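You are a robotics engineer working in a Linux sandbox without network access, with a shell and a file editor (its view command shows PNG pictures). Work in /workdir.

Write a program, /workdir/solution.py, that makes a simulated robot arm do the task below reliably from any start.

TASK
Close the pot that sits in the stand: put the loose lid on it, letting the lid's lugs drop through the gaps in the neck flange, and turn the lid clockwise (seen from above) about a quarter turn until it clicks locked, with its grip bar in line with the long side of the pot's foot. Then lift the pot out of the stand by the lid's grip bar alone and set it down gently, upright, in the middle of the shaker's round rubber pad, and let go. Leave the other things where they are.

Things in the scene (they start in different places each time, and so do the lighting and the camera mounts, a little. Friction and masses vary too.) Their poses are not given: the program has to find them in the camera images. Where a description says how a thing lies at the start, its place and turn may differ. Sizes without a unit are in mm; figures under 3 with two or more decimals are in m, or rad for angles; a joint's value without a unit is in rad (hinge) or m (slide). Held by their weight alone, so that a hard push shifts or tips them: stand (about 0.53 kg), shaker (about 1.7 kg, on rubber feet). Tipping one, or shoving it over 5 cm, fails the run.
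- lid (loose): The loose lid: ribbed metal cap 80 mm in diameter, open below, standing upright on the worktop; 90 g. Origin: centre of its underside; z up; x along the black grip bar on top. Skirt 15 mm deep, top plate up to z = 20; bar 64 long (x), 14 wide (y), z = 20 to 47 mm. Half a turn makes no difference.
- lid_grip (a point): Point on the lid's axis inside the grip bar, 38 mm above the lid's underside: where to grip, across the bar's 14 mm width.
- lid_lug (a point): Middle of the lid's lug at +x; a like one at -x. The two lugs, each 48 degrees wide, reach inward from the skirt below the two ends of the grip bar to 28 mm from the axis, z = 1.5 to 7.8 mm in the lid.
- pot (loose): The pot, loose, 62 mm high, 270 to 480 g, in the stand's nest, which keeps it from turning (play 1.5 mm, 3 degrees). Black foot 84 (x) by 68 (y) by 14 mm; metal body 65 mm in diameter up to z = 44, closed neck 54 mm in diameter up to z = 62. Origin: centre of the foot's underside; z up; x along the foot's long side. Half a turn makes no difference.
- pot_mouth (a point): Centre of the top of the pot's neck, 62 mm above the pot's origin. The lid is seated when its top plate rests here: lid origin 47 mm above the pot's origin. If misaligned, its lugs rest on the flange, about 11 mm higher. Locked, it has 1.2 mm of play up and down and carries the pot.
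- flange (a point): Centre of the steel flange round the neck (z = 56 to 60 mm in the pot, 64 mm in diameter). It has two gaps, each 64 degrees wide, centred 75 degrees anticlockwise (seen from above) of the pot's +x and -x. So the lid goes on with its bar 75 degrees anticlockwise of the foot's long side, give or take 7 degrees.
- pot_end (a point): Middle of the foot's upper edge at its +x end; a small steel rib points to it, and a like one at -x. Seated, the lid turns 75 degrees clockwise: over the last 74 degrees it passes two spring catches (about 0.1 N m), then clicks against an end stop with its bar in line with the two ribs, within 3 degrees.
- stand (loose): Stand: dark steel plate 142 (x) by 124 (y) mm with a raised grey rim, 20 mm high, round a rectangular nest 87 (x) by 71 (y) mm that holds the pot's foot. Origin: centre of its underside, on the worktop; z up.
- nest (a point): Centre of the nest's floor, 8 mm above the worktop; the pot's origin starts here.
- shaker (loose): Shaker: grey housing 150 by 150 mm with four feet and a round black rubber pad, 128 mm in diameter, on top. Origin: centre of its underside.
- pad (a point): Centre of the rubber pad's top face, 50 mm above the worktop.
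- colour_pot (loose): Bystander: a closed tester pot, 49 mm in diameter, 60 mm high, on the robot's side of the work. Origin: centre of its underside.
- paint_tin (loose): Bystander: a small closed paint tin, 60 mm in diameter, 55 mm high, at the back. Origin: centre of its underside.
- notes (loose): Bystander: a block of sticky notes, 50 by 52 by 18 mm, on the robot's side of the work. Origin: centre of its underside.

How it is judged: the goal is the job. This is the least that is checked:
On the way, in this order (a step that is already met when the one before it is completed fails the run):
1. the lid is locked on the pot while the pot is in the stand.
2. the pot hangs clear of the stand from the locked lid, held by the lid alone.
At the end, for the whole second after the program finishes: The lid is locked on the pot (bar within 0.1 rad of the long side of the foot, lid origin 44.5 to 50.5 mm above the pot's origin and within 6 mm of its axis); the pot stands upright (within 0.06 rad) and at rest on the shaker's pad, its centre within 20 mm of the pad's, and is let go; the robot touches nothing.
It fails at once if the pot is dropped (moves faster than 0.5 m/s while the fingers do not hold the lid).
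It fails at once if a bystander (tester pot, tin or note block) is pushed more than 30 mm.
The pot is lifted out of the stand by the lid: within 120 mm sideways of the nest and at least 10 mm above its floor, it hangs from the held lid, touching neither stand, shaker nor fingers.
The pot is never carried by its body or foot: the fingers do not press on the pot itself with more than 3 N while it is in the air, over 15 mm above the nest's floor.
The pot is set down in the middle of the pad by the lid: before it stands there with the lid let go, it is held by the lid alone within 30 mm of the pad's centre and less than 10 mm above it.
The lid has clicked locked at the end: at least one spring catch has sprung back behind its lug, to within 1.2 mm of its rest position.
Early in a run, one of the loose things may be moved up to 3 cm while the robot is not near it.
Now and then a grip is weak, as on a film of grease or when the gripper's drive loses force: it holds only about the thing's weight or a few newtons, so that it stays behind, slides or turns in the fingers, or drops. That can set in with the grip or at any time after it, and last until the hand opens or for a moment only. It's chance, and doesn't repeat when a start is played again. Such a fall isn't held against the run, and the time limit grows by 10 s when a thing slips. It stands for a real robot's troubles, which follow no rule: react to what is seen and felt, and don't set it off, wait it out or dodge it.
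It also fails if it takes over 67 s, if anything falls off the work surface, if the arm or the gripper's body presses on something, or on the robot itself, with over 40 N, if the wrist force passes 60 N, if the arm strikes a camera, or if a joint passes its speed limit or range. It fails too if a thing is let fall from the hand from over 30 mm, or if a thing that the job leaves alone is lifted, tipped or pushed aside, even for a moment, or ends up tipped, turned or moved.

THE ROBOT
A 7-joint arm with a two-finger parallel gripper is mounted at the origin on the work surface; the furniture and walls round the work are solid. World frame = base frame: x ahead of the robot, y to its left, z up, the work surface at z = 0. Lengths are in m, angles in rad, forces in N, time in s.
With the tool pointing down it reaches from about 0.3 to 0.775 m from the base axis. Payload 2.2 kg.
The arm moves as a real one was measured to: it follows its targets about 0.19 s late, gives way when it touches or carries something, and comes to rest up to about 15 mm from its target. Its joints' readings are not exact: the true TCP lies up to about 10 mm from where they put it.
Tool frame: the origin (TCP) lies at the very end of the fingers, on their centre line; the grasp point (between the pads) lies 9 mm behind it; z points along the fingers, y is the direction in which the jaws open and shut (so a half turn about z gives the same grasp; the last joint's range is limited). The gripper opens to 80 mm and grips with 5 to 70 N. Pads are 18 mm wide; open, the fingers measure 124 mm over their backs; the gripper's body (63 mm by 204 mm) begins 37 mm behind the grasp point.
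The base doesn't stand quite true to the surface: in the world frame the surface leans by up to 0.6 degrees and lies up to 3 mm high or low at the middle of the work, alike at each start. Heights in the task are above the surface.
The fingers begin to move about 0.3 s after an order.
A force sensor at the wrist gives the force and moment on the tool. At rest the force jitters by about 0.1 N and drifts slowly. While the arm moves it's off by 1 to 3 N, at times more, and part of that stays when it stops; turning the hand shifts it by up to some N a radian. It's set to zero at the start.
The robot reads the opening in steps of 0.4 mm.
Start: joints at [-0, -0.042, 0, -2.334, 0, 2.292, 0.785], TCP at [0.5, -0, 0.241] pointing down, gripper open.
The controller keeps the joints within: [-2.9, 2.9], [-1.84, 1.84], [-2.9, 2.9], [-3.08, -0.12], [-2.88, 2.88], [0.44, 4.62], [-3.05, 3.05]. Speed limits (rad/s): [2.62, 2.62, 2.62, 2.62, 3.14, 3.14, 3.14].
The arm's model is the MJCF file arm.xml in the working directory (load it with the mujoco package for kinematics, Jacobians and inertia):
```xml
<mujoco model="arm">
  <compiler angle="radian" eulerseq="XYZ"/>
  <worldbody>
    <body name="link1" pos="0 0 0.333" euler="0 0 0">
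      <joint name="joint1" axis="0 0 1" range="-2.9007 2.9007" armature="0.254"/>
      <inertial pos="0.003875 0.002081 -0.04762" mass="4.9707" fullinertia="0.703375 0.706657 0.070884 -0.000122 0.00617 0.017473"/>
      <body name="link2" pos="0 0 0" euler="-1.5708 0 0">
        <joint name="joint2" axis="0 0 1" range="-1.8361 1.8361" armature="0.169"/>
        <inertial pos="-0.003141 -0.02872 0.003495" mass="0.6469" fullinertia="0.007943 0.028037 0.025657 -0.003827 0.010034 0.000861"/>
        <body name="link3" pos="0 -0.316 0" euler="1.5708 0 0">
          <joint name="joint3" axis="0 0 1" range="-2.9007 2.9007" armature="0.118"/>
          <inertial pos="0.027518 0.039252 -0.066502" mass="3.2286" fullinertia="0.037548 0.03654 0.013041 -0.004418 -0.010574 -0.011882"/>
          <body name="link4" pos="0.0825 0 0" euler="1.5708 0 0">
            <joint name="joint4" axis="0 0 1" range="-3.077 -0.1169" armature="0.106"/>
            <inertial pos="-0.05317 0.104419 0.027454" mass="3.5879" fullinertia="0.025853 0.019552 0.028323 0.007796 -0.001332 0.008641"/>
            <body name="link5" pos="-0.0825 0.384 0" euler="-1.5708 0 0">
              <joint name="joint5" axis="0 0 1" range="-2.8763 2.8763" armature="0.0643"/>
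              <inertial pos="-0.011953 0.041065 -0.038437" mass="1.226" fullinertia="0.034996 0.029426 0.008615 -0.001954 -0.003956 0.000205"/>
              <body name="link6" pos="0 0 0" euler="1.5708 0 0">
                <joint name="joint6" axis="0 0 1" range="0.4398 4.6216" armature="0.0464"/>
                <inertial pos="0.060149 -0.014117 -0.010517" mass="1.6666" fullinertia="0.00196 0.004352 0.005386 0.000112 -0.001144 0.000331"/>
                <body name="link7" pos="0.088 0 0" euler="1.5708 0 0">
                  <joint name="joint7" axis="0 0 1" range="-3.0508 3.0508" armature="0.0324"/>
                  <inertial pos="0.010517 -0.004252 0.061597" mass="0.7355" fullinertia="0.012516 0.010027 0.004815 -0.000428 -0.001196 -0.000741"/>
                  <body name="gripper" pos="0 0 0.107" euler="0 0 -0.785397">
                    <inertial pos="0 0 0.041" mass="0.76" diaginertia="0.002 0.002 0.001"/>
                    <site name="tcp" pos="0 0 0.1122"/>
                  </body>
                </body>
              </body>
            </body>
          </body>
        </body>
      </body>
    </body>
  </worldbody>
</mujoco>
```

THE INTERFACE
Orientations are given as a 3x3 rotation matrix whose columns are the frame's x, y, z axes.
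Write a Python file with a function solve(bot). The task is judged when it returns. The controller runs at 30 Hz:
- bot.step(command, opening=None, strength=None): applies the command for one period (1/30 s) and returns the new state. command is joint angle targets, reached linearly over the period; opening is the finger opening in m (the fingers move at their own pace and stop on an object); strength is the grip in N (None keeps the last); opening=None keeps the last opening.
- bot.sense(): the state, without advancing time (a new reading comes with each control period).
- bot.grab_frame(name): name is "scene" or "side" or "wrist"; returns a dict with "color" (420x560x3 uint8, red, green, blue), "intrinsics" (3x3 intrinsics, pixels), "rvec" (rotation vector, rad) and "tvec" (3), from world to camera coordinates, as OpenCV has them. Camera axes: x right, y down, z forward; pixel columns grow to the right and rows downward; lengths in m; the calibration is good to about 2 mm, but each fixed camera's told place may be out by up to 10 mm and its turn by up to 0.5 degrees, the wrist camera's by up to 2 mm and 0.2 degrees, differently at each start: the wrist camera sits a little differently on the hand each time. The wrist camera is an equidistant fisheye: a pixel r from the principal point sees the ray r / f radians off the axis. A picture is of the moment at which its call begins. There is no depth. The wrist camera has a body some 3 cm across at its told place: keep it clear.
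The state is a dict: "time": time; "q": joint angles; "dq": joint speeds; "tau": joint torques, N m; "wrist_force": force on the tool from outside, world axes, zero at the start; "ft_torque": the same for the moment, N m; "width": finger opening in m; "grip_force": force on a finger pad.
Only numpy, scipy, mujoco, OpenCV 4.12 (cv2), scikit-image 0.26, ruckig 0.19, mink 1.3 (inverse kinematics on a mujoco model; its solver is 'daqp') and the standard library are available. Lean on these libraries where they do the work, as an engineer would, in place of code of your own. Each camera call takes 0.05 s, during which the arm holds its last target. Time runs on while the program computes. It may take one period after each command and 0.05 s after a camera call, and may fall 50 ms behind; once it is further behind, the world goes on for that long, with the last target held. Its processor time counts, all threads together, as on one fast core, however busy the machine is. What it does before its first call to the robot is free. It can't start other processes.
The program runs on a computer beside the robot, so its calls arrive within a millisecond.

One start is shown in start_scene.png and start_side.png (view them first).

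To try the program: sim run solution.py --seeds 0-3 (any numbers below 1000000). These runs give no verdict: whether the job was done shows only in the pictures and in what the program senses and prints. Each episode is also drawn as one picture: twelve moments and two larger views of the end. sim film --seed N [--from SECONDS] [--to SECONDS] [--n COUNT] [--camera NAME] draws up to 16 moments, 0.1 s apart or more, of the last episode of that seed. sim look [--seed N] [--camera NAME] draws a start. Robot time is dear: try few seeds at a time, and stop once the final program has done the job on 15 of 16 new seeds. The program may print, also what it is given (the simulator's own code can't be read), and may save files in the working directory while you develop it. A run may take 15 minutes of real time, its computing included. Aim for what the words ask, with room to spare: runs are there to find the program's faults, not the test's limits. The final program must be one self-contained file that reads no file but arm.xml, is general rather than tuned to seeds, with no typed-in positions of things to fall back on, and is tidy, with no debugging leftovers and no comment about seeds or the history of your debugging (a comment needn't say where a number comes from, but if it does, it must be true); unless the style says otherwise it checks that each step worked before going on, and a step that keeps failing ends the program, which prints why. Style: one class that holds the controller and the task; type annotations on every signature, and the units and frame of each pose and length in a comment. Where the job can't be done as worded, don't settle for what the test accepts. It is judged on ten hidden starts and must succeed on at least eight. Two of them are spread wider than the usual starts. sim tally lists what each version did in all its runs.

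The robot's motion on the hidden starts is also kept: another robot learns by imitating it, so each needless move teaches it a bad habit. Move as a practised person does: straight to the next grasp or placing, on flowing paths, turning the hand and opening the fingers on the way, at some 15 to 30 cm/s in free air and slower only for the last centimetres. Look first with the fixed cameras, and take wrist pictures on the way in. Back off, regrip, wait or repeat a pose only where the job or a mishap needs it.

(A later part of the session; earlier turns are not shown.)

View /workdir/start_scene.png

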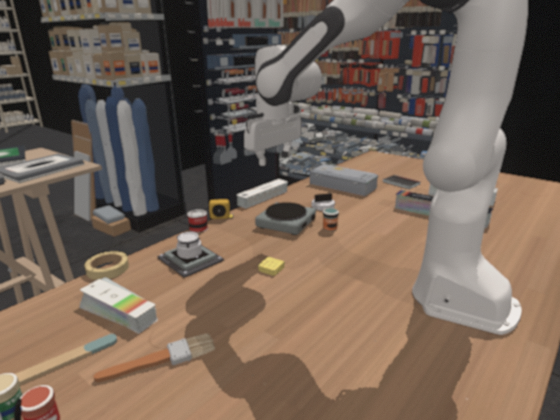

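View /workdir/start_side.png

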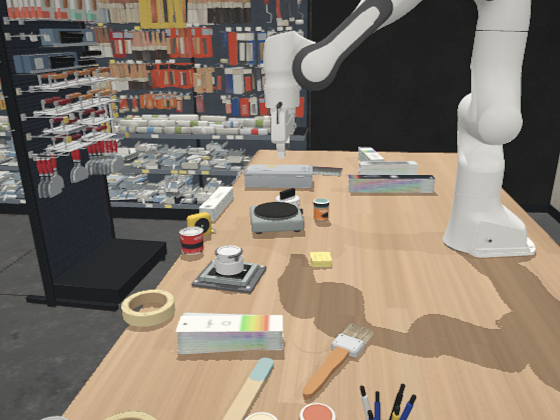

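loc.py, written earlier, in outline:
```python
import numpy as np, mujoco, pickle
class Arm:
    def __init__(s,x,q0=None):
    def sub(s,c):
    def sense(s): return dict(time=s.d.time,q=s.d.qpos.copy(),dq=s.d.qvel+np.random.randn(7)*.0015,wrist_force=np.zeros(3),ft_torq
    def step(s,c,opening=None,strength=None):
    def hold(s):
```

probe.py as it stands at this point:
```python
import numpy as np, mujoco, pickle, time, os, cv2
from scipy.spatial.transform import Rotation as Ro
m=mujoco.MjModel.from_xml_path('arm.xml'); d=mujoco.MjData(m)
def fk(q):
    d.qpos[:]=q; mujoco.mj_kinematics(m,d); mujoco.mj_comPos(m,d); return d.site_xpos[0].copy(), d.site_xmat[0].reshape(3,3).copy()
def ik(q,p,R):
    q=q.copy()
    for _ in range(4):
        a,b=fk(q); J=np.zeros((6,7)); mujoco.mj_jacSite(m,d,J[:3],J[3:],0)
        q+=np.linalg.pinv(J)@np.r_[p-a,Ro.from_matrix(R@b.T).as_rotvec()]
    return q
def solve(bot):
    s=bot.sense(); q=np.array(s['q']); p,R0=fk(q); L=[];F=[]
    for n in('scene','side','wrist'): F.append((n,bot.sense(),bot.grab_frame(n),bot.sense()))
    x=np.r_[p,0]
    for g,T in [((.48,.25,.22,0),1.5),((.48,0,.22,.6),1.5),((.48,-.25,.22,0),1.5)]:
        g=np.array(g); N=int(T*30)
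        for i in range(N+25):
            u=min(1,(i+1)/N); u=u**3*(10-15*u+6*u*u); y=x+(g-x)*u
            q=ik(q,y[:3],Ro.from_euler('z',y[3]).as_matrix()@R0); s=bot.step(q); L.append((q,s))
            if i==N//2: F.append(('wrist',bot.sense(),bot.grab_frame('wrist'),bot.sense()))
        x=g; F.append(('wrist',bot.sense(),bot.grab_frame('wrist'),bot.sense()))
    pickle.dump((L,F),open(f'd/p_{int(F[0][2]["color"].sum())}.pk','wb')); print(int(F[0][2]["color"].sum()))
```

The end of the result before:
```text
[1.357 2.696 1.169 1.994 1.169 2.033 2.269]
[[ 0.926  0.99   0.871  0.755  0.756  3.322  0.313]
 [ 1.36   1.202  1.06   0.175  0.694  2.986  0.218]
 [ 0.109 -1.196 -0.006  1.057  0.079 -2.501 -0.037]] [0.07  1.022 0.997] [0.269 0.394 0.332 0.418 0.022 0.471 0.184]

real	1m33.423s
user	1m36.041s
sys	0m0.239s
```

```bash
cd /workdir; cat > tune.py <<'E'
from loc import *
from probe import fk,ik,m,d,Ro
import itertools,sys
from multiprocessing import Pool
FC=np.array([.93,.99,.87,.76,.76,.75,.31]);FV=np.array([1.3,1.2,1.05,.3,.7,.7,.22]);B=np.array([.1,-1.2,0,1.05,.08,.05,-.04])
def run(P,seed):
    kp,kd,ki,lam,v0,fs=P
    r=np.random.default_rng(seed);np.random.seed(seed)
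    a=Arm(np.r_[FC*(1+.15*r.normal(size=7)),FV,B+.15*FC*r.normal(size=7),.07,1,1]);s=a.sense();q=s['q'];p,R0=fk(q);x=np.r_[p,0];Q=[q]*5;ph=[]
    y=r.uniform(-.3,.3);X=r.uniform(.42,.62);w=r.uniform(-1,1.5)
    for k,(g,T) in enumerate([((X,y,.16,w),1.6),((X+.003,y-.002,.1,w),1.),((X+.003,y-.002,.08,w),1.),((X+.003,y-.002,.08,w),.7),((X+.005,y,.08,w),.5),((X+.005,y,.08,w),.5)]):
        N=int(T*30);g=np.array(g)
        for i in range(N):
            u=(i+1)/N;u=u**3*(10-15*u+6*u*u);z=x+(g-x)*u;q=ik(q,z[:3],Ro.from_euler('z',z[3]).as_matrix()@R0);Q.append(q);ph.append(k)
        x=g
    Q=np.array(Q+[q]*2);V=np.gradient(Q,axis=0)*30;A=np.gradient(V,axis=0)*30;I=np.zeros(7);E=[];C=[];M=np.zeros((7,7));J=np.zeros((6,7))
    for i in range(5,len(Q)-2):
        d.qpos[:]=Q[i];mujoco.mj_forward(m,d);mujoco.mj_jacBody(m,d,J[:3],J[3:],8);Ma=np.zeros(7);mujoco.mj_mulM(m,d,Ma,A[i])
        K=np.diag(KQ)+J.T@(KX[:,None]*J);D=np.diag(DQ+FV)+J.T@(DX[:,None]*J)
        e=.9*Q[i-3]+.1*Q[i-4]-s['q'];ev=V[i-3]-s['dq']; I+=ki*K@e/30
        ep=e+.09*ev
        t=Ma+D@V[i]+B+fs*FC*np.tanh((V[i]+lam*ep)/v0)+I+K@(kp*e+kd*ev)
        c=Q[i]+np.linalg.solve(K,t);s=a.step(c);C.append(fk(c)[0])
        p,R=fk(s['q']);p2,R2=fk(.9*Q[i-2]+.1*Q[i-3]);E.append(np.r_[p-p2,Ro.from_matrix(R@R2.T).as_rotvec()]*1e3)
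    E=np.array(E);ph=np.array(ph);n=np.linalg.norm(E[:,:3],axis=1)
    return [n[ph==k].max() for k in range(6)]+[np.abs(E[ph>1,3:]).max(),np.diff(np.array(C)[ph>1],2,axis=0).std()*1e3]
def ev(P): return P,np.mean([run(P,s) for s in range(5)],0)
if __name__=='__main__':
    G=[(kp,kd,ki,lam,v0,fs) for kp,kd in[(0,0),(.5,.08),(1,.14)] for ki in(1.5,4) for lam,v0 in[(0,.01),(2,.01),(5,.01),(4,.025),(10,.025)] for fs in(.8,1)]
    R=Pool(4).map(ev,G);R.sort(key=lambda r:r[1][2:6].mean())
    for P,e in R[:22]+R[-4:]:print(P,e.round(2))
E
OMP_NUM_THREADS=1 python tune.py
```

```text
(0.5, 0.08, 1.5, 5, 0.01, 1) [1.19 0.69 0.67 0.42 0.81 0.52 1.66 0.65]
(1, 0.14, 4, 5, 0.01, 0.8) [1.19 0.96 0.59 0.29 1.09 0.54 2.3  0.8 ]
(1, 0.14, 1.5, 2, 0.01, 1) [1.26 0.83 0.68 0.54 0.85 0.49 1.89 0.58]
(1, 0.14, 1.5, 5, 0.01, 0.8) [1.21 0.9  0.72 0.42 0.85 0.63 2.23 0.72]
(0.5, 0.08, 4, 5, 0.01, 1) [1.11 0.78 0.59 0.25 1.1  0.69 1.83 0.71]
(1, 0.14, 4, 4, 0.025, 1) [1.34 1.19 0.9  0.4  1.01 0.64 2.57 0.72]
(1, 0.14, 4, 2, 0.01, 0.8) [1.19 0.95 0.62 0.32 1.2  0.87 2.31 0.56]
(0.5, 0.08, 4, 5, 0.01, 0.8) [1.24 1.05 0.62 0.25 1.24 0.9  2.27 0.58]
(1, 0.14, 4, 2, 0.01, 1) [1.16 0.83 0.64 0.38 1.28 0.78 1.98 0.59]
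(1, 0.14, 4, 4, 0.025, 0.8) [1.5  1.21 0.88 0.35 1.13 0.76 2.68 0.62]
(0.5, 0.08, 4, 10, 0.025, 1) [1.38 1.13 0.85 0.51 1.07 0.79 2.05 0.73]
(0.5, 0.08, 4, 10, 0.025, 0.8) [1.59 1.34 0.84 0.48 1.11 0.83 2.19 0.56]
(0.5, 0.08, 1.5, 5, 0.01, 0.8) [1.28 0.96 0.9  0.46 1.07 0.92 2.36 0.51]
(1, 0.14, 1.5, 4, 0.025, 1) [1.44 1.21 1.15 0.51 0.95 0.74 3.07 0.77]
(0.5, 0.08, 1.5, 10, 0.025, 1) [1.41 1.1  0.96 0.61 1.01 0.79 1.94 0.62]
(1, 0.14, 1.5, 2, 0.01, 0.8) [1.21 0.95 0.85 0.64 1.02 0.86 2.36 0.54]
(0.5, 0.08, 1.5, 2, 0.01, 1) [1.19 0.74 0.82 0.62 1.08 0.9  2.29 0.41]
(1, 0.14, 4, 10, 0.025, 0.8) [1.48 1.16 0.9  0.39 1.27 0.93 6.12 1.11]
(0.5, 0.08, 1.5, 10, 0.025, 0.8) [1.59 1.3  1.14 0.6  1.02 0.82 2.52 0.48]
(1, 0.14, 1.5, 0, 0.01, 1) [1.26 0.93 0.93 0.83 1.09 0.76 2.67 0.44]
(1, 0.14, 4, 0, 0.01, 0.8) [1.19 1.03 0.8  0.37 1.37 1.11 2.97 0.42]
(1, 0.14, 1.5, 4, 0.025, 0.8) [1.54 1.28 1.18 0.52 1.12 0.82 2.84 0.62]
(1, 0.14, 1.5, 10, 0.025, 0.8) [ 1.51  1.24  1.3   1.24  2.52  3.95 23.15  2.44]
(1, 0.14, 1.5, 5, 0.01, 1) [ 1.26  1.17  2.27  4.61  9.01 16.51 94.98  9.18]
(1, 0.14, 4, 10, 0.025, 1) [  1.41   1.98   4.64   9.88  17.32  30.47 174.33  23.84]
(1, 0.14, 1.5, 10, 0.025, 1) [  1.51   2.57   7.16  17.31  31.2   55.79 368.59  51.55]
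```

```bash
cd /workdir; cat > vis.py <<'E'
"""Lock the bayonet lid on the pot, then carry the pot by the lid to the shaker's pad.

Things are found by matching a solid model of each to the fixed cameras' pictures, and then
followed by fitting the model's edges to wrist pictures taken on the way.

Units are m, rad, s, N and N m. A pose is a 4x4 matrix that takes a thing's own frame to the
world frame (= robot base, z up), unless its comment names another frame. The "hand" frame is the
tool frame turned half a turn about its x: origin at the TCP, z up when the fingers point down.
"""
from collections.abc import Callable, Iterator, Sequence
from types import SimpleNamespace

import cv2
import mujoco
import numpy as np
from numpy.typing import ArrayLike
from scipy import ndimage
from scipy.interpolate import BSpline, CubicSpline
from scipy.spatial.transform import Rotation

Array = np.ndarray
View = SimpleNamespace  # one picture and its camera, see make_view
UP = np.array([0.0, 0.0, 1.0])


def make_pose(position: ArrayLike = (0, 0, 0), yaw: float = 0.0) -> Array:
    """Upright pose at position (m), turned by yaw (rad) about z of the parent frame."""
    pose = np.eye(4)
    pose[:2, :2] = [[np.cos(yaw), -np.sin(yaw)], [np.sin(yaw), np.cos(yaw)]]
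    pose[:3, 3] = position
    return pose


def nudged(pose: Array, change: Array) -> Array:
    """Pose shifted (m) and turned about its own origin (rad), both in the parent's axes."""
    result = pose.copy()
    result[:3, 3] += change[:3]
    result[:3, :3] = cv2.Rodrigues(change[3:6])[0] @ pose[:3, :3]
    return result


def difference(pose: Array, base: Array) -> Array:
    """The change (m, rad, parent's axes) that nudges base to pose."""
    turn = Rotation.from_matrix(pose[:3, :3] @ base[:3, :3].T).as_rotvec()
    return np.concatenate([pose[:3, 3] - base[:3, 3], turn])


def yaw_of(pose: Array) -> float:
    """Heading (rad) of the pose's x axis in the parent frame."""
    return float(np.arctan2(pose[1, 0], pose[0, 0]))


def tilt_of(pose: Array) -> float:
    """Angle (rad) between the pose's z axis and the parent's."""
    return float(np.arccos(min(pose[2, 2], 1.0)))


def wrap(angle: float, period: float = np.pi) -> float:
    """The angle (rad) nearest zero that differs from the given one by whole periods."""
    return (angle + period / 2) % period - period / 2


def unit(vectors: Array) -> Array:
    """The vectors scaled to length one."""
    return vectors / (np.linalg.norm(vectors, axis=-1, keepdims=True) + 1e-12)


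def box(length: float, width: float) -> Array:
    """Corners of a centred rectangle, in the unit of the arguments."""
    return np.array([[1, 1], [-1, 1], [-1, -1], [1, -1]]) * [length / 2, width / 2]


def disc(diameter: float, start: float = 0.0, stop: float = 352.5, count: int = 48) -> Array:
    """Points on a centred circle from start to stop (degrees), in the unit of the diameter."""
    angles = np.radians(np.linspace(start, stop, count))
    return diameter / 2 * np.column_stack([np.cos(angles), np.sin(angles)])


# Each thing as convex prisms in its own frame: thing, outline, bottom, top (all mm), lightness.
SOLIDS = (
    ("lid", disc(80), 0, 15, 1.0),
    ("lid", disc(78), 15, 20, 1.0),
    ("lid", box(64, 14), 20, 47, 0.0),
    ("stand", box(142, 124), 0, 8, 0.3),
    ("stand", box(10, 91) + [48.5, 0], 8, 20, 0.6),
    ("stand", box(10, 91) - [48.5, 0], 8, 20, 0.6),
    ("stand", box(87, 10) + [0, 40.5], 8, 20, 0.6),
    ("stand", box(87, 10) - [0, 40.5], 8, 20, 0.6),
    ("pot", box(84, 68), 0, 14, 0.0),
    ("pot", disc(65), 14, 44, 1.0),
    ("pot", disc(54), 44, 62, 1.0),
    ("pot", np.vstack([disc(64, -73, 43, 16), [0, 0]]), 56, 60, 0.3),
    ("pot", np.vstack([disc(64, 107, 223, 16), [0, 0]]), 56, 60, 0.3),
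    ("shaker", box(150, 150), 6, 44, 0.7),
    ("shaker", disc(128), 44, 50, 0.0),
    ("left", box(26, 30) + [0, 12], -3, 60, 0.0),
    ("right", box(26, 30) - [0, 12], -3, 60, 0.0),
)
BODIES = ("lid", "stand", "pot", "shaker", "left", "right")  # the fingers only hide things
OWNER = np.array([solid[0] for solid in SOLIDS] + ["worktop"])  # a ray that misses has index -1
LIGHTNESS = np.array([solid[4] for solid in SOLIDS] + [0.5])
# Sphere round each thing: centre height in the thing's frame, radius (m).
BOUNDS = {"lid": (0.02, 0.048), "stand": (0.025, 0.098), "shaker": (0.035, 0.11)}
REACH = (0.3, 0.78)  # m from the base axis


def build_scene() -> mujoco.MjData:
    """The solids as a MuJoCo scene for ray casting, one movable body and geom group per thing."""
    spec = mujoco.MjSpec()
    bodies = {name: spec.worldbody.add_body(name=name, mocap=True) for name in BODIES}
    for index, (name, outline, bottom, top, _) in enumerate(SOLIDS):
        corners = [(x, y, z) for x, y in outline for z in (bottom, top)]
        spec.add_mesh(name=str(index), uservert=np.ravel(corners) / 1000)
        bodies[name].add_geom(type=mujoco.mjtGeom.mjGEOM_MESH, meshname=str(index),
                              group=BODIES.index(name))
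    return mujoco.MjData(spec.compile())


def cast(scene: mujoco.MjData, poses: dict[str, Array], eye: Array,
         rays: Array) -> tuple[Array, Array]:
    """Solid hit by each unit ray from eye (m, world) among the posed things, and its range (m)."""
    for name, pose in poses.items():
        scene.mocap_pos[BODIES.index(name)] = pose[:3, 3]
        mujoco.mju_mat2Quat(scene.mocap_quat[BODIES.index(name)], pose[:3, :3].ravel())
    mujoco.mj_kinematics(scene.model, scene)
    solids, ranges = np.zeros(len(rays), np.int32), np.zeros(len(rays))
    groups = np.array([name in poses for name in BODIES], np.uint8)
    mujoco.mj_multiRay(scene.model, scene, eye, rays.ravel(), groups, True, -1, solids, ranges,
                       None, len(rays), 10.0)
    return solids, ranges


def make_view(frame: dict, fisheye: bool) -> View:
    """Camera model (eye in m, world) and a two-channel picture: lightness and greyness.

    Greyness is the blue that a pixel has beyond the wood's share, so the worktop is near zero in
    light and in shadow. 'edges' holds both linearly, 'regions' evens out the illumination.
    """
    rotation = cv2.Rodrigues(np.asarray(frame["rvec"], float))[0]
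    red, green, blue = cv2.split(cv2.GaussianBlur(np.float32(frame["color"]), (3, 3), 0.6))
    r, g, b = (channel[::6, ::6] for channel in (red, green, blue))
    wood = (r > g + 8) & (g > b + 5)
    share = float(np.median(b[wood] / r[wood])) if wood.any() else 0.5
    light = (red + green + blue) / 3
    grey = (blue - share * red) / (1 - share)
    return View(rotation=rotation, eye=-rotation.T @ np.ravel(frame["tvec"]), fisheye=fisheye,
                intrinsics=np.float32(frame["intrinsics"]), edges=cv2.merge([light, grey]),
                regions=cv2.merge([np.log(light + 20), np.clip((grey + 6) / (light + 6), 0, 0.8)]))


def to_pixels(view: View, x: Array, y: Array, z: Array) -> tuple[Array, Array]:
    """Pixel columns and rows of points given in the camera frame (m)."""
    if view.fisheye:
        radius = np.sqrt(x * x + y * y) + 1e-9
        scale = np.arctan2(radius, z) / radius
    else:
        scale = 1 / z
    k = view.intrinsics
    return k[0, 0] * x * scale + k[0, 2], k[1, 1] * y * scale + k[1, 2]


def project(view: View, points: Array) -> Array:
    """Pixels (column, row) of points (m, world)."""
    return np.stack(to_pixels(view, *(view.rotation @ (points - view.eye).T)), axis=-1)


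def correlation(samples: Array, expected: Array) -> Array:
    """Correlation of each row with the expected values; samples off the picture (NaN) add none."""
    seen = ~np.isnan(samples)
    samples = np.where(seen, samples, 0)
    samples -= seen * (samples.sum(1) / np.float32(seen.sum(1) + 1e-6))[:, None]
    floor = 0.05 ** 2 * len(expected)
    pattern = np.float32(unit(expected - expected.mean()))
    return samples @ pattern / np.sqrt(np.einsum("ij,ij->i", samples, samples) + floor)


def match(scene: mujoco.MjData, view: View, name: str, places: Array, yaws: Array) -> Array:
    """How well (at most 1) the upright thing fits the picture, per yaw and place (m, world)."""
    height, radius = BOUNDS[name]
    anchor = places.mean(0)
    sight = anchor + height * UP - view.eye
    across = unit(np.cross(sight, view.rotation[1]))
    grid = np.linspace(-1.15, 1.15, 24) * radius
    rays = unit(sight + grid[:, None, None] * across + grid[:, None] * unit(np.cross(sight, across)))
    rays = rays.reshape(-1, 3)
    shifts = np.float32(view.rotation @ (places - anchor).T)
    scores = []
    for yaw in yaws:
        poses = {name: make_pose(anchor, yaw)}
        if name == "stand":
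            poses["pot"] = poses[name] @ POT_IN_STAND
        solids, ranges = cast(scene, poses, view.eye, rays)
        gap, nearest = ndimage.distance_transform_edt((solids < 0).reshape(len(grid), -1),
                                                      return_indices=True)
        ranges = ranges.reshape(gap.shape)[tuple(nearest)].ravel()
        keep = gap.ravel() < 2.1  # the thing and a margin of worktop
        points = np.float32(view.rotation @ (rays[keep].T * ranges[keep]))
        inside = solids[keep] >= 0
        samples = cv2.remap(view.regions, *to_pixels(view, *(shifts[..., None] + points[:, None])),
                            cv2.INTER_LINEAR, borderValue=(np.nan, np.nan))
        scores.append(0.5 * correlation(samples[..., 1], 1.0 * inside)
                      + 0.5 * correlation(samples[:, inside, 0], LIGHTNESS[solids[keep][inside]]))
    return np.array(scores)


def search(scene: mujoco.MjData, view: View, name: str, centre: Array, span: float,
           yaws: Array) -> tuple[float, Array]:
    """Score and pose of the best match within span (m) sideways of centre (m, world)."""
    steps = np.linspace(-span, span, 11)
    places = centre + np.array([(x, y, 0) for x in steps for y in steps])
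    scores = match(scene, view, name, places, yaws)
    turn, place = np.unravel_index(scores.argmax(), scores.shape)
    return float(scores.max()), make_pose(places[place], yaws[turn])


def locate(scene: mujoco.MjData, views: Sequence[View], name: str,
           level: float = 0.0) -> tuple[float, Array]:
    """Score and rough pose of a thing anywhere in reach, its underside at level (m, world z)."""
    x, y = np.meshgrid(np.arange(0.25, 0.76, 0.012), np.arange(-0.5, 0.5, 0.012))
    places = np.stack([x, y, np.full_like(x, level)], axis=-1)
    likely = (np.hypot(x, y) > REACH[0]) & (np.hypot(x, y) < REACH[1])
    for view in views:
        pixels = project(view, places.reshape(-1, 3) + BOUNDS[name][0] * UP)
        grey = cv2.blur(view.regions[..., 1], (11, 11))
        likely &= cv2.remap(grey, np.float32(pixels).reshape(*x.shape, 2), None,
                            cv2.INTER_LINEAR) > 0.17
    if not likely.any():
        return 0.0, np.eye(4)
    total = np.zeros(x.shape)
    for view in views:
        scores = np.zeros(x.shape)
        scores[likely] = match(scene, view, name, places[likely], np.arange(4) * np.pi / 4).max(0)
        total += 0.3 * scores + ndimage.maximum_filter(scores, 3)  # the cameras disagree a little
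    centre = places.reshape(-1, 3)[total.argmax()]
    steps = np.linspace(-0.025, 0.025, 11)
    places = centre + np.array([(dx, dy, 0) for dx in steps for dy in steps])
    yaws = np.arange(12) * np.pi / 12
    fine = np.array([match(scene, view, name, places, yaws) for view in views])
    turn = fine.max(2).sum(0).argmax()
    best = fine[:, turn]
    return float(best.max(1).mean()), make_pose(places[best.argmax(1)].mean(0), yaws[turn])


def outline_points(name: str, eye: Array, spacing: float) -> tuple[Array, Array, Array]:
    """Points spacing (m) apart on the rims and side silhouettes of a thing's solids.

    Returns the points (m), their tangents and their solids; eye and results in the thing's frame.
    """
    starts, ends, solids = [], [], []
    for index in np.flatnonzero(OWNER == name):
        _, outline, bottom, top, _ = SOLIDS[index]
        low, high = (np.column_stack([outline, np.full(len(outline), z)]) / 1000
                     for z in (bottom, top))
        sides = np.roll(low, -1, axis=0) - low
        facing = np.cross(sides, eye - low)[:, 2] < 0
        silhouette = facing != np.roll(facing, 1)
        starts += [low, high, low[silhouette]]
        ends += [low + sides, high + sides, high[silhouette]]
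        solids += [index] * (2 * len(low) + silhouette.sum())
    starts, spans = np.vstack(starts), np.vstack(ends) - np.vstack(starts)
    counts = np.maximum(np.rint(np.linalg.norm(spans, axis=1) / spacing), 1).astype(int)
    line = np.repeat(np.arange(len(counts)), counts)
    along = (np.cumsum(counts)[line] - np.arange(len(line)) - 0.5) / counts[line]
    return starts[line] + along[:, None] * spans[line], unit(spans[line]), np.array(solids)[line]


def visible_edges(scene: mujoco.MjData, view: View, name: str,
                  poses: dict[str, Array]) -> SimpleNamespace:
    """Edge points (m, thing's frame) that should show, with the picture channel that shows each
    and the direction in the picture (pixels) in which that channel rises."""
    rotation, origin = poses[name][:3, :3], poses[name][:3, 3]
    eye = (view.eye - origin) @ rotation
    local, tangents, own = outline_points(name, eye, 0.02 * np.linalg.norm(eye))
    points = local @ rotation.T + origin
    pixels = project(view, points)
    framed = np.all((pixels > 5) & (pixels < np.array(view.edges.shape[1::-1]) - 6), axis=1)
    local, points, own = local[framed], points[framed], own[framed]
    aside = 0.0001 * unit(np.cross(tangents[framed] @ rotation.T, points - view.eye))
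    beside = np.vstack([points + aside, points - aside])
    solids, ranges = (a.reshape(2, -1) for a in cast(scene, poses, view.eye, unit(beside - view.eye)))
    beyond = np.where(solids < 0, 1.0, ranges - np.linalg.norm(points - view.eye, axis=1))
    on_wood = (solids < 0).any(0)
    shade = np.where(on_wood, solids >= 0, LIGHTNESS[solids])
    contrast = shade[0] - shade[1]
    good = (((solids == own) & (beyond < 0.002)).any(0) & (beyond > -0.002).all(0)
            & (abs(contrast) > 0.2) & ~np.isin(OWNER[solids], ("left", "right")).any(0))
    normals = unit(project(view, points + aside) - pixels[framed]) * np.sign(contrast)[:, None]
    return SimpleNamespace(local=local[good], normals=normals[good], channel=1 * on_wood[good], own=own[good])


def edge_offsets(view: View, pixels: Array, edges: SimpleNamespace, reach: int) -> Array:
    """Distance (pixels) along each normal to the picture's edge; infinite if none is in reach."""
    steps = np.arange(-reach - 2, reach + 3)
    rows = np.arange(len(pixels))
    lines = np.float32(pixels[:, None] + steps[:, None] * edges.normals[:, None])
    profile = cv2.remap(view.edges, lines, None, cv2.INTER_LINEAR,
                        borderMode=cv2.BORDER_REPLICATE)[rows, :, edges.channel]
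    slope = profile[:, 2:] - profile[:, :-2]
    before, middle, after = slope[:, :-2], slope[:, 1:-1], slope[:, 2:]
    peaks = np.where((middle >= before) & (middle > after) & (middle > 7), middle, 0)
    best = (np.sqrt(peaks) / (1 + (steps[2:-2] / reach) ** 2)).argmax(1)
    a, b, c = before[rows, best], middle[rows, best], after[rows, best]
    offsets = best - reach + 0.5 * (c - a) / np.maximum(2 * b - a - c, 1e-6)
    return np.where(peaks[rows, best] > 0, offsets, np.inf)


def fit(scene: mujoco.MjData, view: View, name: str, poses: dict[str, Array], prior: Array,
        spread: Array, reaches: Sequence[int]) -> SimpleNamespace:
    """Fit a thing's edges to the picture, from poses[name], in ever narrower reaches (pixels).

    prior is the pose believed so far and spread its covariance (m, rad, world axes). Returns the
    new pose and spread, the number of edge points in view and the share of them that agree.
    """
    pose = poses[name]
    edges = visible_edges(scene, view, name, poses)
    if len(edges.local) < 20:
        return SimpleNamespace(pose=prior, spread=spread, count=0, share=0.0)
    belief = np.linalg.inv(spread)
    for reach in reaches:
        arms = edges.local @ pose[:3, :3].T
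        points = arms + pose[:3, 3]
        pixels = project(view, points)
        offsets = edge_offsets(view, pixels, edges, reach)
        found = np.isfinite(offsets)
        gains = np.column_stack([((project(view, points + 1e-5 * axis) - pixels) * edges.normals)
                                 .sum(1) / 1e-5 for axis in np.eye(3)])
        jacobian = np.hstack([gains, np.cross(arms, gains)])[found]
        pull = belief @ difference(prior, pose)
        misses = offsets[found]
        for scale in np.geomspace(reach, max(0.6, reach / 8), 5):
            weighted = jacobian.T / (1 + (misses / scale) ** 2) / EDGE_NOISE ** 2
            information = weighted @ jacobian + belief
            change = np.linalg.solve(information, weighted @ offsets[found] + pull)
            misses = offsets[found] - jacobian @ change
        pose = nudged(pose, change)
    return SimpleNamespace(pose=pose, spread=np.linalg.inv(information), count=len(offsets),
                           share=np.sum(abs(misses) < 1.5) / len(offsets))


EDGE_NOISE = 1.5
POT_IN_STAND = make_pose((0, 0, 0.008))
E
cat > t1.py <<'E'
from vis import *
import pickle,time
sc=build_scene();ims=[];out={}
for s in range(30):
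    F=pickle.load(open(f'd/s{s}.pk','rb'));t=time.process_time();V=[make_view(F[n],False) for n in('scene','side')]
    R={n:locate(sc,V,n) for n in BOUNDS};t=time.process_time()-t;out[s]=R
    print(s,round(t,2),*[f'{n} {r[0]:.2f} {r[1][:2,3].round(3)} {np.degrees(wrap(yaw_of(r[1]))):.0f} |' for n,r in R.items()])
    im=cv2.resize(F['side']['color'][...,::-1],None,fx=1.5,fy=1.5)
    for (n,r),c in zip(R.items(),[(0,0,255),(0,255,0),(255,0,0)]):
        e=visible_edges(sc,V[1],n,{n:r[1]})
        for p in project(V[1],e.local@r[1][:3,:3].T+r[1][:3,3]): cv2.circle(im,tuple(np.int32(p*1.5+.75)),1,c,-1)
    ims.append(im[240:495,210:600])
pickle.dump(out,open('d/loc.pk','wb'))
cv2.imwrite('m.png',np.vstack([np.hstack(ims[i*5:i*5+5]) for i in range(6)]))
E
OMP_NUM_THREADS=1 python t1.py; python -c "import mujoco;print(mujoco.__version__,mujoco.mj_multiRay.__doc__)"
```

```text
0 0.72 lid 0.81 [ 0.552 -0.036] -90 | stand 0.78 [0.557 0.28 ] -30 | shaker 0.69 [ 0.522 -0.253] 15 |
1 0.65 lid 0.87 [0.608 0.067] -30 | stand 0.71 [ 0.423 -0.241] 15 | shaker 0.83 [0.435 0.268] 0 |
2 0.65 lid 0.84 [0.603 0.348] -90 | stand 0.83 [0.507 0.11 ] -15 | shaker 0.71 [ 0.545 -0.197] 75 |
3 0.58 lid 0.85 [0.445 0.014] -60 | stand 0.60 [ 0.567 -0.351] 0 | shaker 0.82 [0.541 0.256] 75 |
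4 0.62 lid 0.77 [0.569 0.228] 75 | stand 0.71 [ 0.555 -0.02 ] -15 | shaker 0.68 [ 0.562 -0.188] 0 |
5 0.63 lid 0.70 [ 0.447 -0.325] 75 | stand 0.74 [0.469 0.23 ] -15 | shaker 0.72 [ 0.577 -0.027] 0 |
6 0.62 lid 0.84 [ 0.603 -0.154] -30 | stand 0.81 [0.505 0.331] 0 | shaker 0.86 [0.435 0.04 ] 0 |
7 0.63 lid 0.77 [ 0.596 -0.034] -90 | stand 0.62 [ 0.521 -0.515] -75 | shaker 0.74 [ 0.404 -0.161] 15 |
8 0.59 lid 0.80 [ 0.579 -0.26 ] -75 | stand 0.83 [0.43  0.124] 15 | shaker 0.75 [0.514 0.336] 0 |
9 0.61 lid 0.74 [ 0.5   -0.082] -45 | stand 0.75 [0.526 0.247] 15 | shaker 0.58 [ 0.514 -0.289] 0 |
10 0.63 lid 0.77 [ 0.524 -0.08 ] 0 | stand 0.82 [0.457 0.309] -15 | shaker 0.65 [ 0.483 -0.305] 0 |
11 0.6 lid 0.61 [0.49  0.242] 0 | stand 0.82 [ 0.483 -0.113] -15 | shaker 0.85 [0.473 0.22 ] 75 |
12 0.61 lid 0.77 [ 0.457 -0.061] -90 | stand 0.76 [0.608 0.285] -15 | shaker 0.73 [ 0.457 -0.229] 75 |
13 0.57 lid 0.79 [ 0.586 -0.087] -60 | stand 0.79 [0.574 0.218] -15 | shaker 0.68 [ 0.543 -0.267] 75 |
14 0.63 lid 0.82 [0.495 0.086] 30 | stand 0.64 [ 0.454 -0.327] 15 | shaker 0.80 [0.577 0.343] 0 |
15 0.63 lid 0.74 [ 0.481 -0.32 ] -75 | stand 0.73 [ 0.495 -0.037] -15 | shaker 0.80 [0.49  0.317] 0 |
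16 0.62 lid 0.83 [0.464 0.119] -15 | stand 0.69 [0.538 0.338] 0 | shaker 0.69 [ 0.543 -0.272] 15 |
17 0.59 lid 0.81 [ 0.466 -0.253] -90 | stand 0.70 [0.574 0.016] 0 | shaker 0.78 [0.572 0.199] 0 |
18 0.59 lid 0.78 [ 0.507 -0.281] -75 | stand 0.61 [ 0.514 -0.5  ] -90 | shaker 0.75 [0.43  0.155] 0 |
19 0.59 lid 0.60 [0.538 0.23 ] 15 | stand 0.77 [ 0.447 -0.2  ] -15 | shaker 0.80 [0.529 0.208] 0 |
20 0.61 lid 0.81 [ 0.574 -0.272] 45 | stand 0.75 [ 0.603 -0.094] 0 | shaker 0.88 [0.509 0.283] 15 |
21 0.61 lid 0.76 [ 0.567 -0.269] -75 | stand 0.61 [ 0.531 -0.502] 15 | shaker 0.77 [ 0.452 -0.053] 75 |
22 0.65 lid 0.79 [ 0.613 -0.176] -90 | stand 0.75 [0.396 0.218] 0 | shaker 0.72 [0.567 0.057] 15 |
23 0.63 lid 0.83 [0.497 0.203] -30 | stand 0.81 [0.514 0.035] -15 | shaker 0.78 [ 0.466 -0.137] 0 |
24 0.6 lid 0.85 [0.521 0.362] 60 | stand 0.79 [ 0.495 -0.099] 0 | shaker 0.65 [ 0.481 -0.332] 75 |
25 0.54 lid 0.83 [ 0.387 -0.118] -45 | stand 0.83 [0.452 0.196] 0 | shaker 0.69 [ 0.502 -0.315] 0 |
26 0.69 lid 0.81 [0.577 0.103] 60 | stand 0.68 [ 0.492 -0.216] 0 | shaker 0.77 [0.481 0.29 ] 75 |
27 0.67 lid 0.84 [0.421 0.316] 60 | stand 0.70 [ 0.567 -0.109] 0 | shaker 0.64 [ 0.457 -0.257] 0 |
28 0.68 lid 0.80 [ 0.521 -0.032] 45 | stand 0.69 [ 0.533 -0.25 ] -15 | shaker 0.78 [0.557 0.328] 0 |
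29 0.6 lid 0.80 [0.524 0.384] -75 | stand 0.69 [ 0.493 -0.101] -15 | shaker 0.60 [ 0.435 -0.241] 0 |
3.10.0 mj_multiRay(m: mujoco._structs.MjModel, d: mujoco._structs.MjData, pnt: typing.Annotated[numpy.typing.NDArray[numpy.float64], "[3, 1]"], vec: typing.Annotated[numpy.typing.NDArray[numpy.float64], "[m, 1]"], geomgroup: typing.Annotated[numpy.typing.NDArray[numpy.uint8], "[6, 1]"] | None, flg_static: bool, bodyexclude: typing.SupportsInt | typing.SupportsIndex, geomid: typing.Annotated[numpy.typing.NDArray[numpy.int32], "[m, 1]", "flags.writeable"], dist: typing.Annotated[numpy.typing.NDArray[numpy.float64], "[m, 1]", "flags.writeable"], normal: typing.Annotated[numpy.typing.NDArray[numpy.float64], "[m, 1]", "flags.writeable"] | None, nray: typing.SupportsInt | typing.SupportsIndex, cutoff: typing.SupportsFloat | typing.SupportsIndex) -> None

Intersect multiple rays emanating from a single point, compute normals if given. Similar semantics to mj_ray, but vec, normal and dist are arrays. Geoms further than cutoff are ignored.
```

```bash
cd /workdir; python - <<'E'
s=open('vis.py').read()
a=s.index('def locate(');b=s.index('def outline_points')
s=s[:a]+'''def locate(scene: mujoco.MjData, views: Sequence[View], name: str, level: float,
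           others: dict[str, Array]) -> list[tuple[float, Array]]:
    """Likeliest scores and rough poses, best first, of a thing anywhere in the work area.

    Its underside is at level (m, world z), and it stands clear of the other things' poses.
    """
    height, radius, core = BOUNDS[name]
    x, y = np.meshgrid(np.arange(0.25, 0.76, 0.012), np.arange(-0.48, 0.48, 0.012))
    grid = np.stack([x, y, np.full_like(x, level)], axis=-1)
    likely = ((np.hypot(x, y) > REACH[0]) & (np.hypot(x, y) < REACH[1])
              & (abs(y) < WORK_HALF_WIDTH - radius))
    for other, pose in others.items():
        likely &= np.hypot(x - pose[0, 3], y - pose[1, 3]) > core + BOUNDS[other][2]
    for view in views:
        pixels = np.float32(project(view, grid.reshape(-1, 3) + height * UP))
        likely &= cv2.remap(cv2.blur(view.regions[..., 1], (11, 11)), pixels.reshape(*x.shape, 2),
                            None, cv2.INTER_LINEAR) > 0.17
    if not likely.any():
        return []
    total = np.zeros(x.shape)
    for view in views:
        scores = np.zeros(x.shape)
        scores[likely] = match(scene, view, name, grid[likely], YAWS[::3]).max(0)
        total += 0.3 * scores + ndimage.maximum_filter(scores, 3)  # the cameras disagree a little
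    results = []
    for _ in range(3):
        centre = grid.reshape(-1, 3)[total.argmax()]
        total[np.hypot(x - centre[0], y - centre[1]) < 0.1] = 0
        places = places_round(centre, 0.024, 9)
        fine = np.array([match(scene, view, name, places, YAWS) for view in views])
        turn = fine.max(2).sum(0).argmax()
        results.append((float(fine[:, turn].max(1).mean()),
                        make_pose(places[fine[:, turn].argmax(1)].mean(0), YAWS[turn])))
        if results[-1][0] > SURE_MATCH:
            break
    return sorted(results, key=itemgetter(0), reverse=True)


'''+s[b:]
a=s.index('def search(');b=s.index('def locate(')
s=s[:a]+'''def places_round(centre: Array, span: float, count: int) -> Array:
    """A level grid of count by count places (m, world) up to span (m) from centre."""
    steps = np.linspace(-span, span, count)
    return centre + np.array([(x, y, 0) for x in steps for y in steps])


'''+s[b:]
s=s.replace('''# Sphere round each thing: centre height in the thing's frame, radius (m).
BOUNDS = {"lid": (0.02, 0.048), "stand": (0.025, 0.098), "shaker": (0.035, 0.11)}''','''# Height of each thing's middle in its own frame, its outer radius and its inner radius (m).
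BOUNDS = {"shaker": (0.035, 0.11, 0.075), "stand": (0.025, 0.098, 0.062), "lid": (0.02, 0.048, 0.04)}
WORK_HALF_WIDTH = 0.49  # m, world y
YAWS = np.arange(12) * np.pi / 12  # rad; every thing looks alike after half a turn
SURE_MATCH = 0.73''').replace("from types","from operator import itemgetter\nfrom types")
open('vis.py','w').write(s)
s=open('t1.py').read()
s=s.replace("R={n:locate(sc,V,n) for n in BOUNDS};","R={};S={}\n    for n in BOUNDS: c=locate(sc,V,n,0,{k:v[1] for k,v in R.items()});R[n]=c[0];S[n]=c[1][0]\n    ").replace("{r[0]:.2f}","{r[0]:.2f}/{S[n]:.2f}").replace("import pickle,time","import pickle,time,vis;vis.SURE_MATCH=1")
open('t1.py','w').write(s)
E
OMP_NUM_THREADS=1 python t1.py
```

View /workdir/m.png

```text
Traceback (most recent call last):
  File "/workdir/t1.py", line 7, in <module>
    for n in BOUNDS: c=locate(sc,V,n,0,{k:v[1] for k,v in R.items()});R[n]=c[0];S[n]=c[1][0]
                       ~~~~~~^^^^^^^^^^^^^^^^^^^^^^^^^^^^^^^^^^^^^^^^
  File "/workdir/vis.py", line 238, in locate
    scores[likely] = match(scene, view, name, grid[likely], YAWS[::3]).max(0)
                     ~~~~~^^^^^^^^^^^^^^^^^^^^^^^^^^^^^^^^^^^^^^^^^^^^
  File "/workdir/vis.py", line 183, in match
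    height, radius = BOUNDS[name]
    ^^^^^^^^^^^^^^
ValueError: too many values to unpack (expected 2)
```

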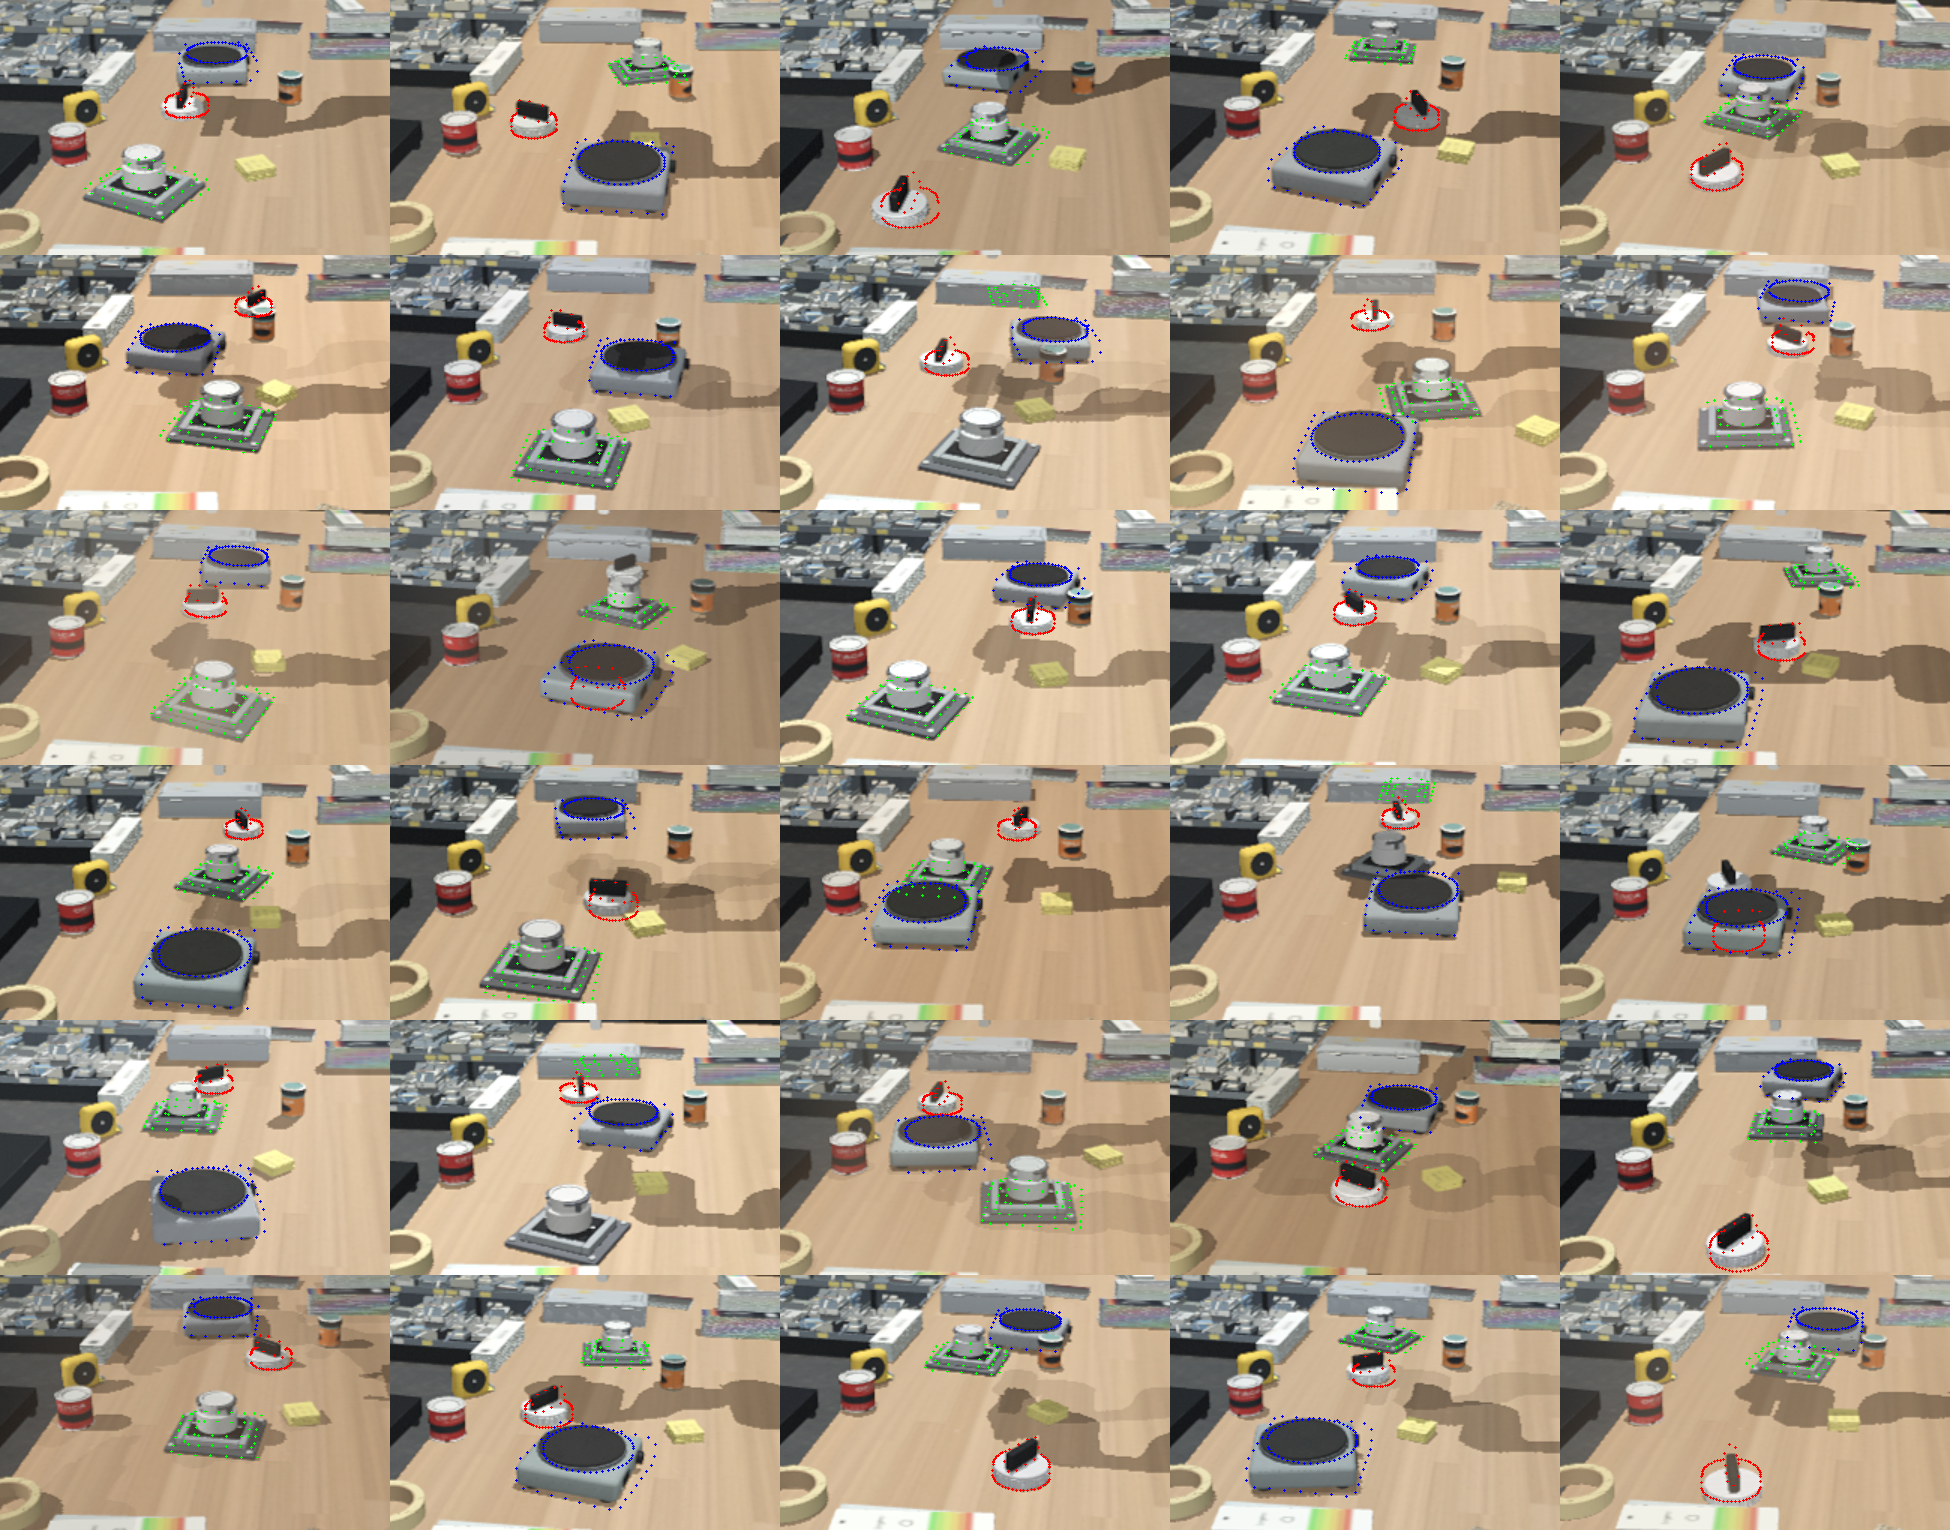

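```bash
cd /workdir; python - <<'E'
s=open('vis.py').read()
s=s.replace("height, radius = BOUNDS[name]","height, radius, _ = BOUNDS[name]")
s=s.replace("""        scores[likely] = match(scene, view, name, grid[likely], YAWS[::3]).max(0)
""","""        for band in np.unique(y[likely] // 0.24):  # one viewing angle serves a band
            part = likely & (y // 0.24 == band)
            scores[part] = match(scene, view, name, grid[part], YAWS[::4]).max(0)
""")
open('vis.py','w').write(s)
E
OMP_NUM_THREADS=1 python -m cProfile -s tottime t1.py | head -50
```

```text
0 0.79 shaker 0.69/0.45 [ 0.523 -0.252] 15 | stand 0.79/0.40 [0.559 0.279] -30 | lid 0.80/0.50 [ 0.55  -0.036] -90 |
1 0.81 shaker 0.83/0.39 [0.433 0.27 ] 0 | stand 0.71/0.25 [ 0.421 -0.24 ] 15 | lid 0.87/0.48 [0.607 0.069] -30 |
2 0.81 shaker 0.70/0.39 [ 0.547 -0.198] 75 | stand 0.84/0.35 [0.508 0.111] -15 | lid 0.85/0.50 [0.604 0.348] -90 |
3 0.71 shaker 0.82/0.50 [0.541 0.255] 75 | stand 0.60/0.33 [ 0.568 -0.354] 0 | lid 0.84/0.49 [0.445 0.012] -60 |
4 0.78 shaker 0.68/0.43 [ 0.562 -0.186] 0 | stand 0.71/0.25 [ 0.556 -0.021] -15 | lid 0.76/0.46 [0.568 0.231] 75 |
5 0.85 shaker 0.73/0.52 [ 0.577 -0.03 ] 0 | stand 0.73/0.27 [0.469 0.231] -15 | lid 0.70/0.52 [ 0.448 -0.327] 75 |
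6 0.87 shaker 0.86/0.44 [0.436 0.042] 0 | stand 0.78/0.25 [0.505 0.327] 0 | lid 0.84/0.49 [ 0.601 -0.153] -30 |
7 0.85 shaker 0.74/0.50 [ 0.406 -0.165] 15 | stand 0.72/0.31 [0.469 0.294] -15 | lid 0.75/0.50 [ 0.595 -0.033] -75 |
8 0.83 shaker 0.75/0.39 [0.514 0.333] 0 | stand 0.83/0.26 [0.43  0.126] 15 | lid 0.81/0.50 [ 0.577 -0.258] -75 |
9 0.77 shaker 0.58/0.48 [ 0.514 -0.288] 0 | stand 0.76/0.35 [0.526 0.243] 15 | lid 0.74/0.48 [ 0.502 -0.084] -45 |
10 0.75 shaker 0.65/0.42 [ 0.484 -0.306] 0 | stand 0.82/0.25 [0.457 0.312] -15 | lid 0.77/0.46 [ 0.526 -0.081] 0 |
11 0.76 shaker 0.85/0.35 [0.475 0.219] 75 | stand 0.83/0.36 [ 0.484 -0.114] -15 | lid 0.72/0.44 [ 0.508 -0.333] 75 |
12 0.79 shaker 0.73/0.41 [ 0.457 -0.228] 75 | stand 0.76/0.23 [0.607 0.285] -15 | lid 0.78/0.49 [ 0.457 -0.063] -90 |
13 0.74 shaker 0.68/0.45 [ 0.541 -0.264] 75 | stand 0.80/0.29 [0.574 0.219] -15 | lid 0.80/0.49 [ 0.586 -0.087] -60 |
14 0.75 shaker 0.79/0.41 [0.577 0.345] 0 | stand 0.64/0.28 [ 0.457 -0.33 ] 15 | lid 0.82/0.48 [0.496 0.087] 30 |
15 0.76 shaker 0.80/0.43 [0.49  0.315] 0 | stand 0.73/0.28 [ 0.493 -0.039] -15 | lid 0.73/0.48 [ 0.478 -0.318] -75 |
16 0.77 shaker 0.69/0.44 [ 0.541 -0.267] 15 | stand 0.69/0.26 [0.535 0.339] 0 | lid 0.84/0.49 [0.463 0.12 ] -15 |
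17 0.76 shaker 0.78/0.35 [0.571 0.201] 0 | stand 0.68/0.25 [0.574 0.015] 0 | lid 0.81/0.45 [ 0.466 -0.255] -90 |
18 0.77 shaker 0.75/0.45 [0.43  0.156] 0 | stand 0.71/0.30 [ 0.496 -0.027] -15 | lid 0.77/0.49 [ 0.505 -0.279] -75 |
19 0.79 shaker 0.79/0.41 [0.526 0.207] 0 | stand 0.76/0.38 [ 0.445 -0.198] -15 | lid 0.67/0.49 [0.583 0.03 ] -60 |
20 0.8 shaker 0.88/0.46 [0.508 0.282] 15 | stand 0.76/0.32 [ 0.601 -0.093] 0 | lid 0.82/0.47 [ 0.574 -0.27 ] 45 |
21 0.81 shaker 0.77/0.46 [ 0.451 -0.054] 75 | stand 0.70/0.26 [0.505 0.33 ] -15 | lid 0.74/0.48 [ 0.571 -0.273] -75 |
22 0.83 shaker 0.72/0.47 [0.568 0.057] 15 | stand 0.76/0.31 [0.397 0.216] 0 | lid 0.77/0.48 [ 0.613 -0.177] -90 |
23 0.85 shaker 0.78/0.42 [ 0.463 -0.138] 0 | stand 0.81/0.33 [0.514 0.036] -15 | lid 0.82/0.60 [0.496 0.204] -30 |
24 0.78 shaker 0.66/0.43 [ 0.481 -0.333] 75 | stand 0.78/0.24 [ 0.496 -0.099] 0 | lid 0.84/0.52 [0.523 0.36 ] 60 |
25 0.79 shaker 0.68/0.45 [ 0.502 -0.315] 0 | stand 0.82/0.32 [0.451 0.195] 0 | lid 0.82/0.54 [ 0.388 -0.117] -45 |
26 0.79 shaker 0.77/0.46 [0.481 0.291] 0 | stand 0.68/0.27 [ 0.49  -0.216] 0 | lid 0.81/0.52 [0.577 0.102] 60 |
27 0.81 shaker 0.63/0.48 [ 0.457 -0.255] 0 | stand 0.70/0.35 [ 0.565 -0.108] 0 | lid 0.82/0.48 [0.421 0.315] 60 |
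28 0.78 shaker 0.79/0.43 [0.556 0.33 ] 0 | stand 0.69/0.26 [ 0.532 -0.249] -15 | lid 0.81/0.48 [ 0.523 -0.033] 45 |
29 0.78 shaker 0.56/0.39 [ 0.436 -0.234] 0 | stand 0.74/0.32 [ 0.49  -0.096] -15 | lid 0.80/0.49 [0.526 0.384] -75 |
         2071456 function calls (2052763 primitive calls) in 27.177 seconds

   Ordered by: internal time

   ncalls  tottime  percall  cumtime  percall filename:lineno(function)
     8724    8.147    0.001    8.147    0.001 {built-in method mujoco._functions.mj_multiRay}
    17268    2.895    0.000    5.435    0.000 vis.py:171(correlation)
     1258    2.887    0.002   23.179    0.018 vis.py:181(match)
     8814    2.871    0.000    2.871    0.000 {remap}
    86546    1.284    0.000    1.284    0.000 {method 'reduce' of 'numpy.ufunc' objects}
     9084    0.750    0.000    0.750    0.000 vis.py:155(to_pixels)
     8634    0.479    0.000    1.438    0.000 _morphology.py:2436(distance_transform_edt)
     8634    0.369    0.000    0.369    0.000 {built-in method scipy.ndimage._nd_image.euclidean_feature_transform}
     8724    0.338    0.000    8.828    0.001 vis.py:123(cast)
    17268    0.314    0.000    0.314    0.000 {built-in method numpy._core._multiarray_umath.c_einsum}
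        1    0.297    0.297    0.297    0.297 {imwrite}
    21672    0.290    0.000    0.539    0.000 _linalg.py:2623(norm)
    21402    0.280    0.000    0.816    0.000 vis.py:64(unit)
       90    0.250    0.003   23.872    0.265 vis.py:216(locate)
     8905    0.240    0.000    0.384    0.000 vis.py:27(make_pose)
```

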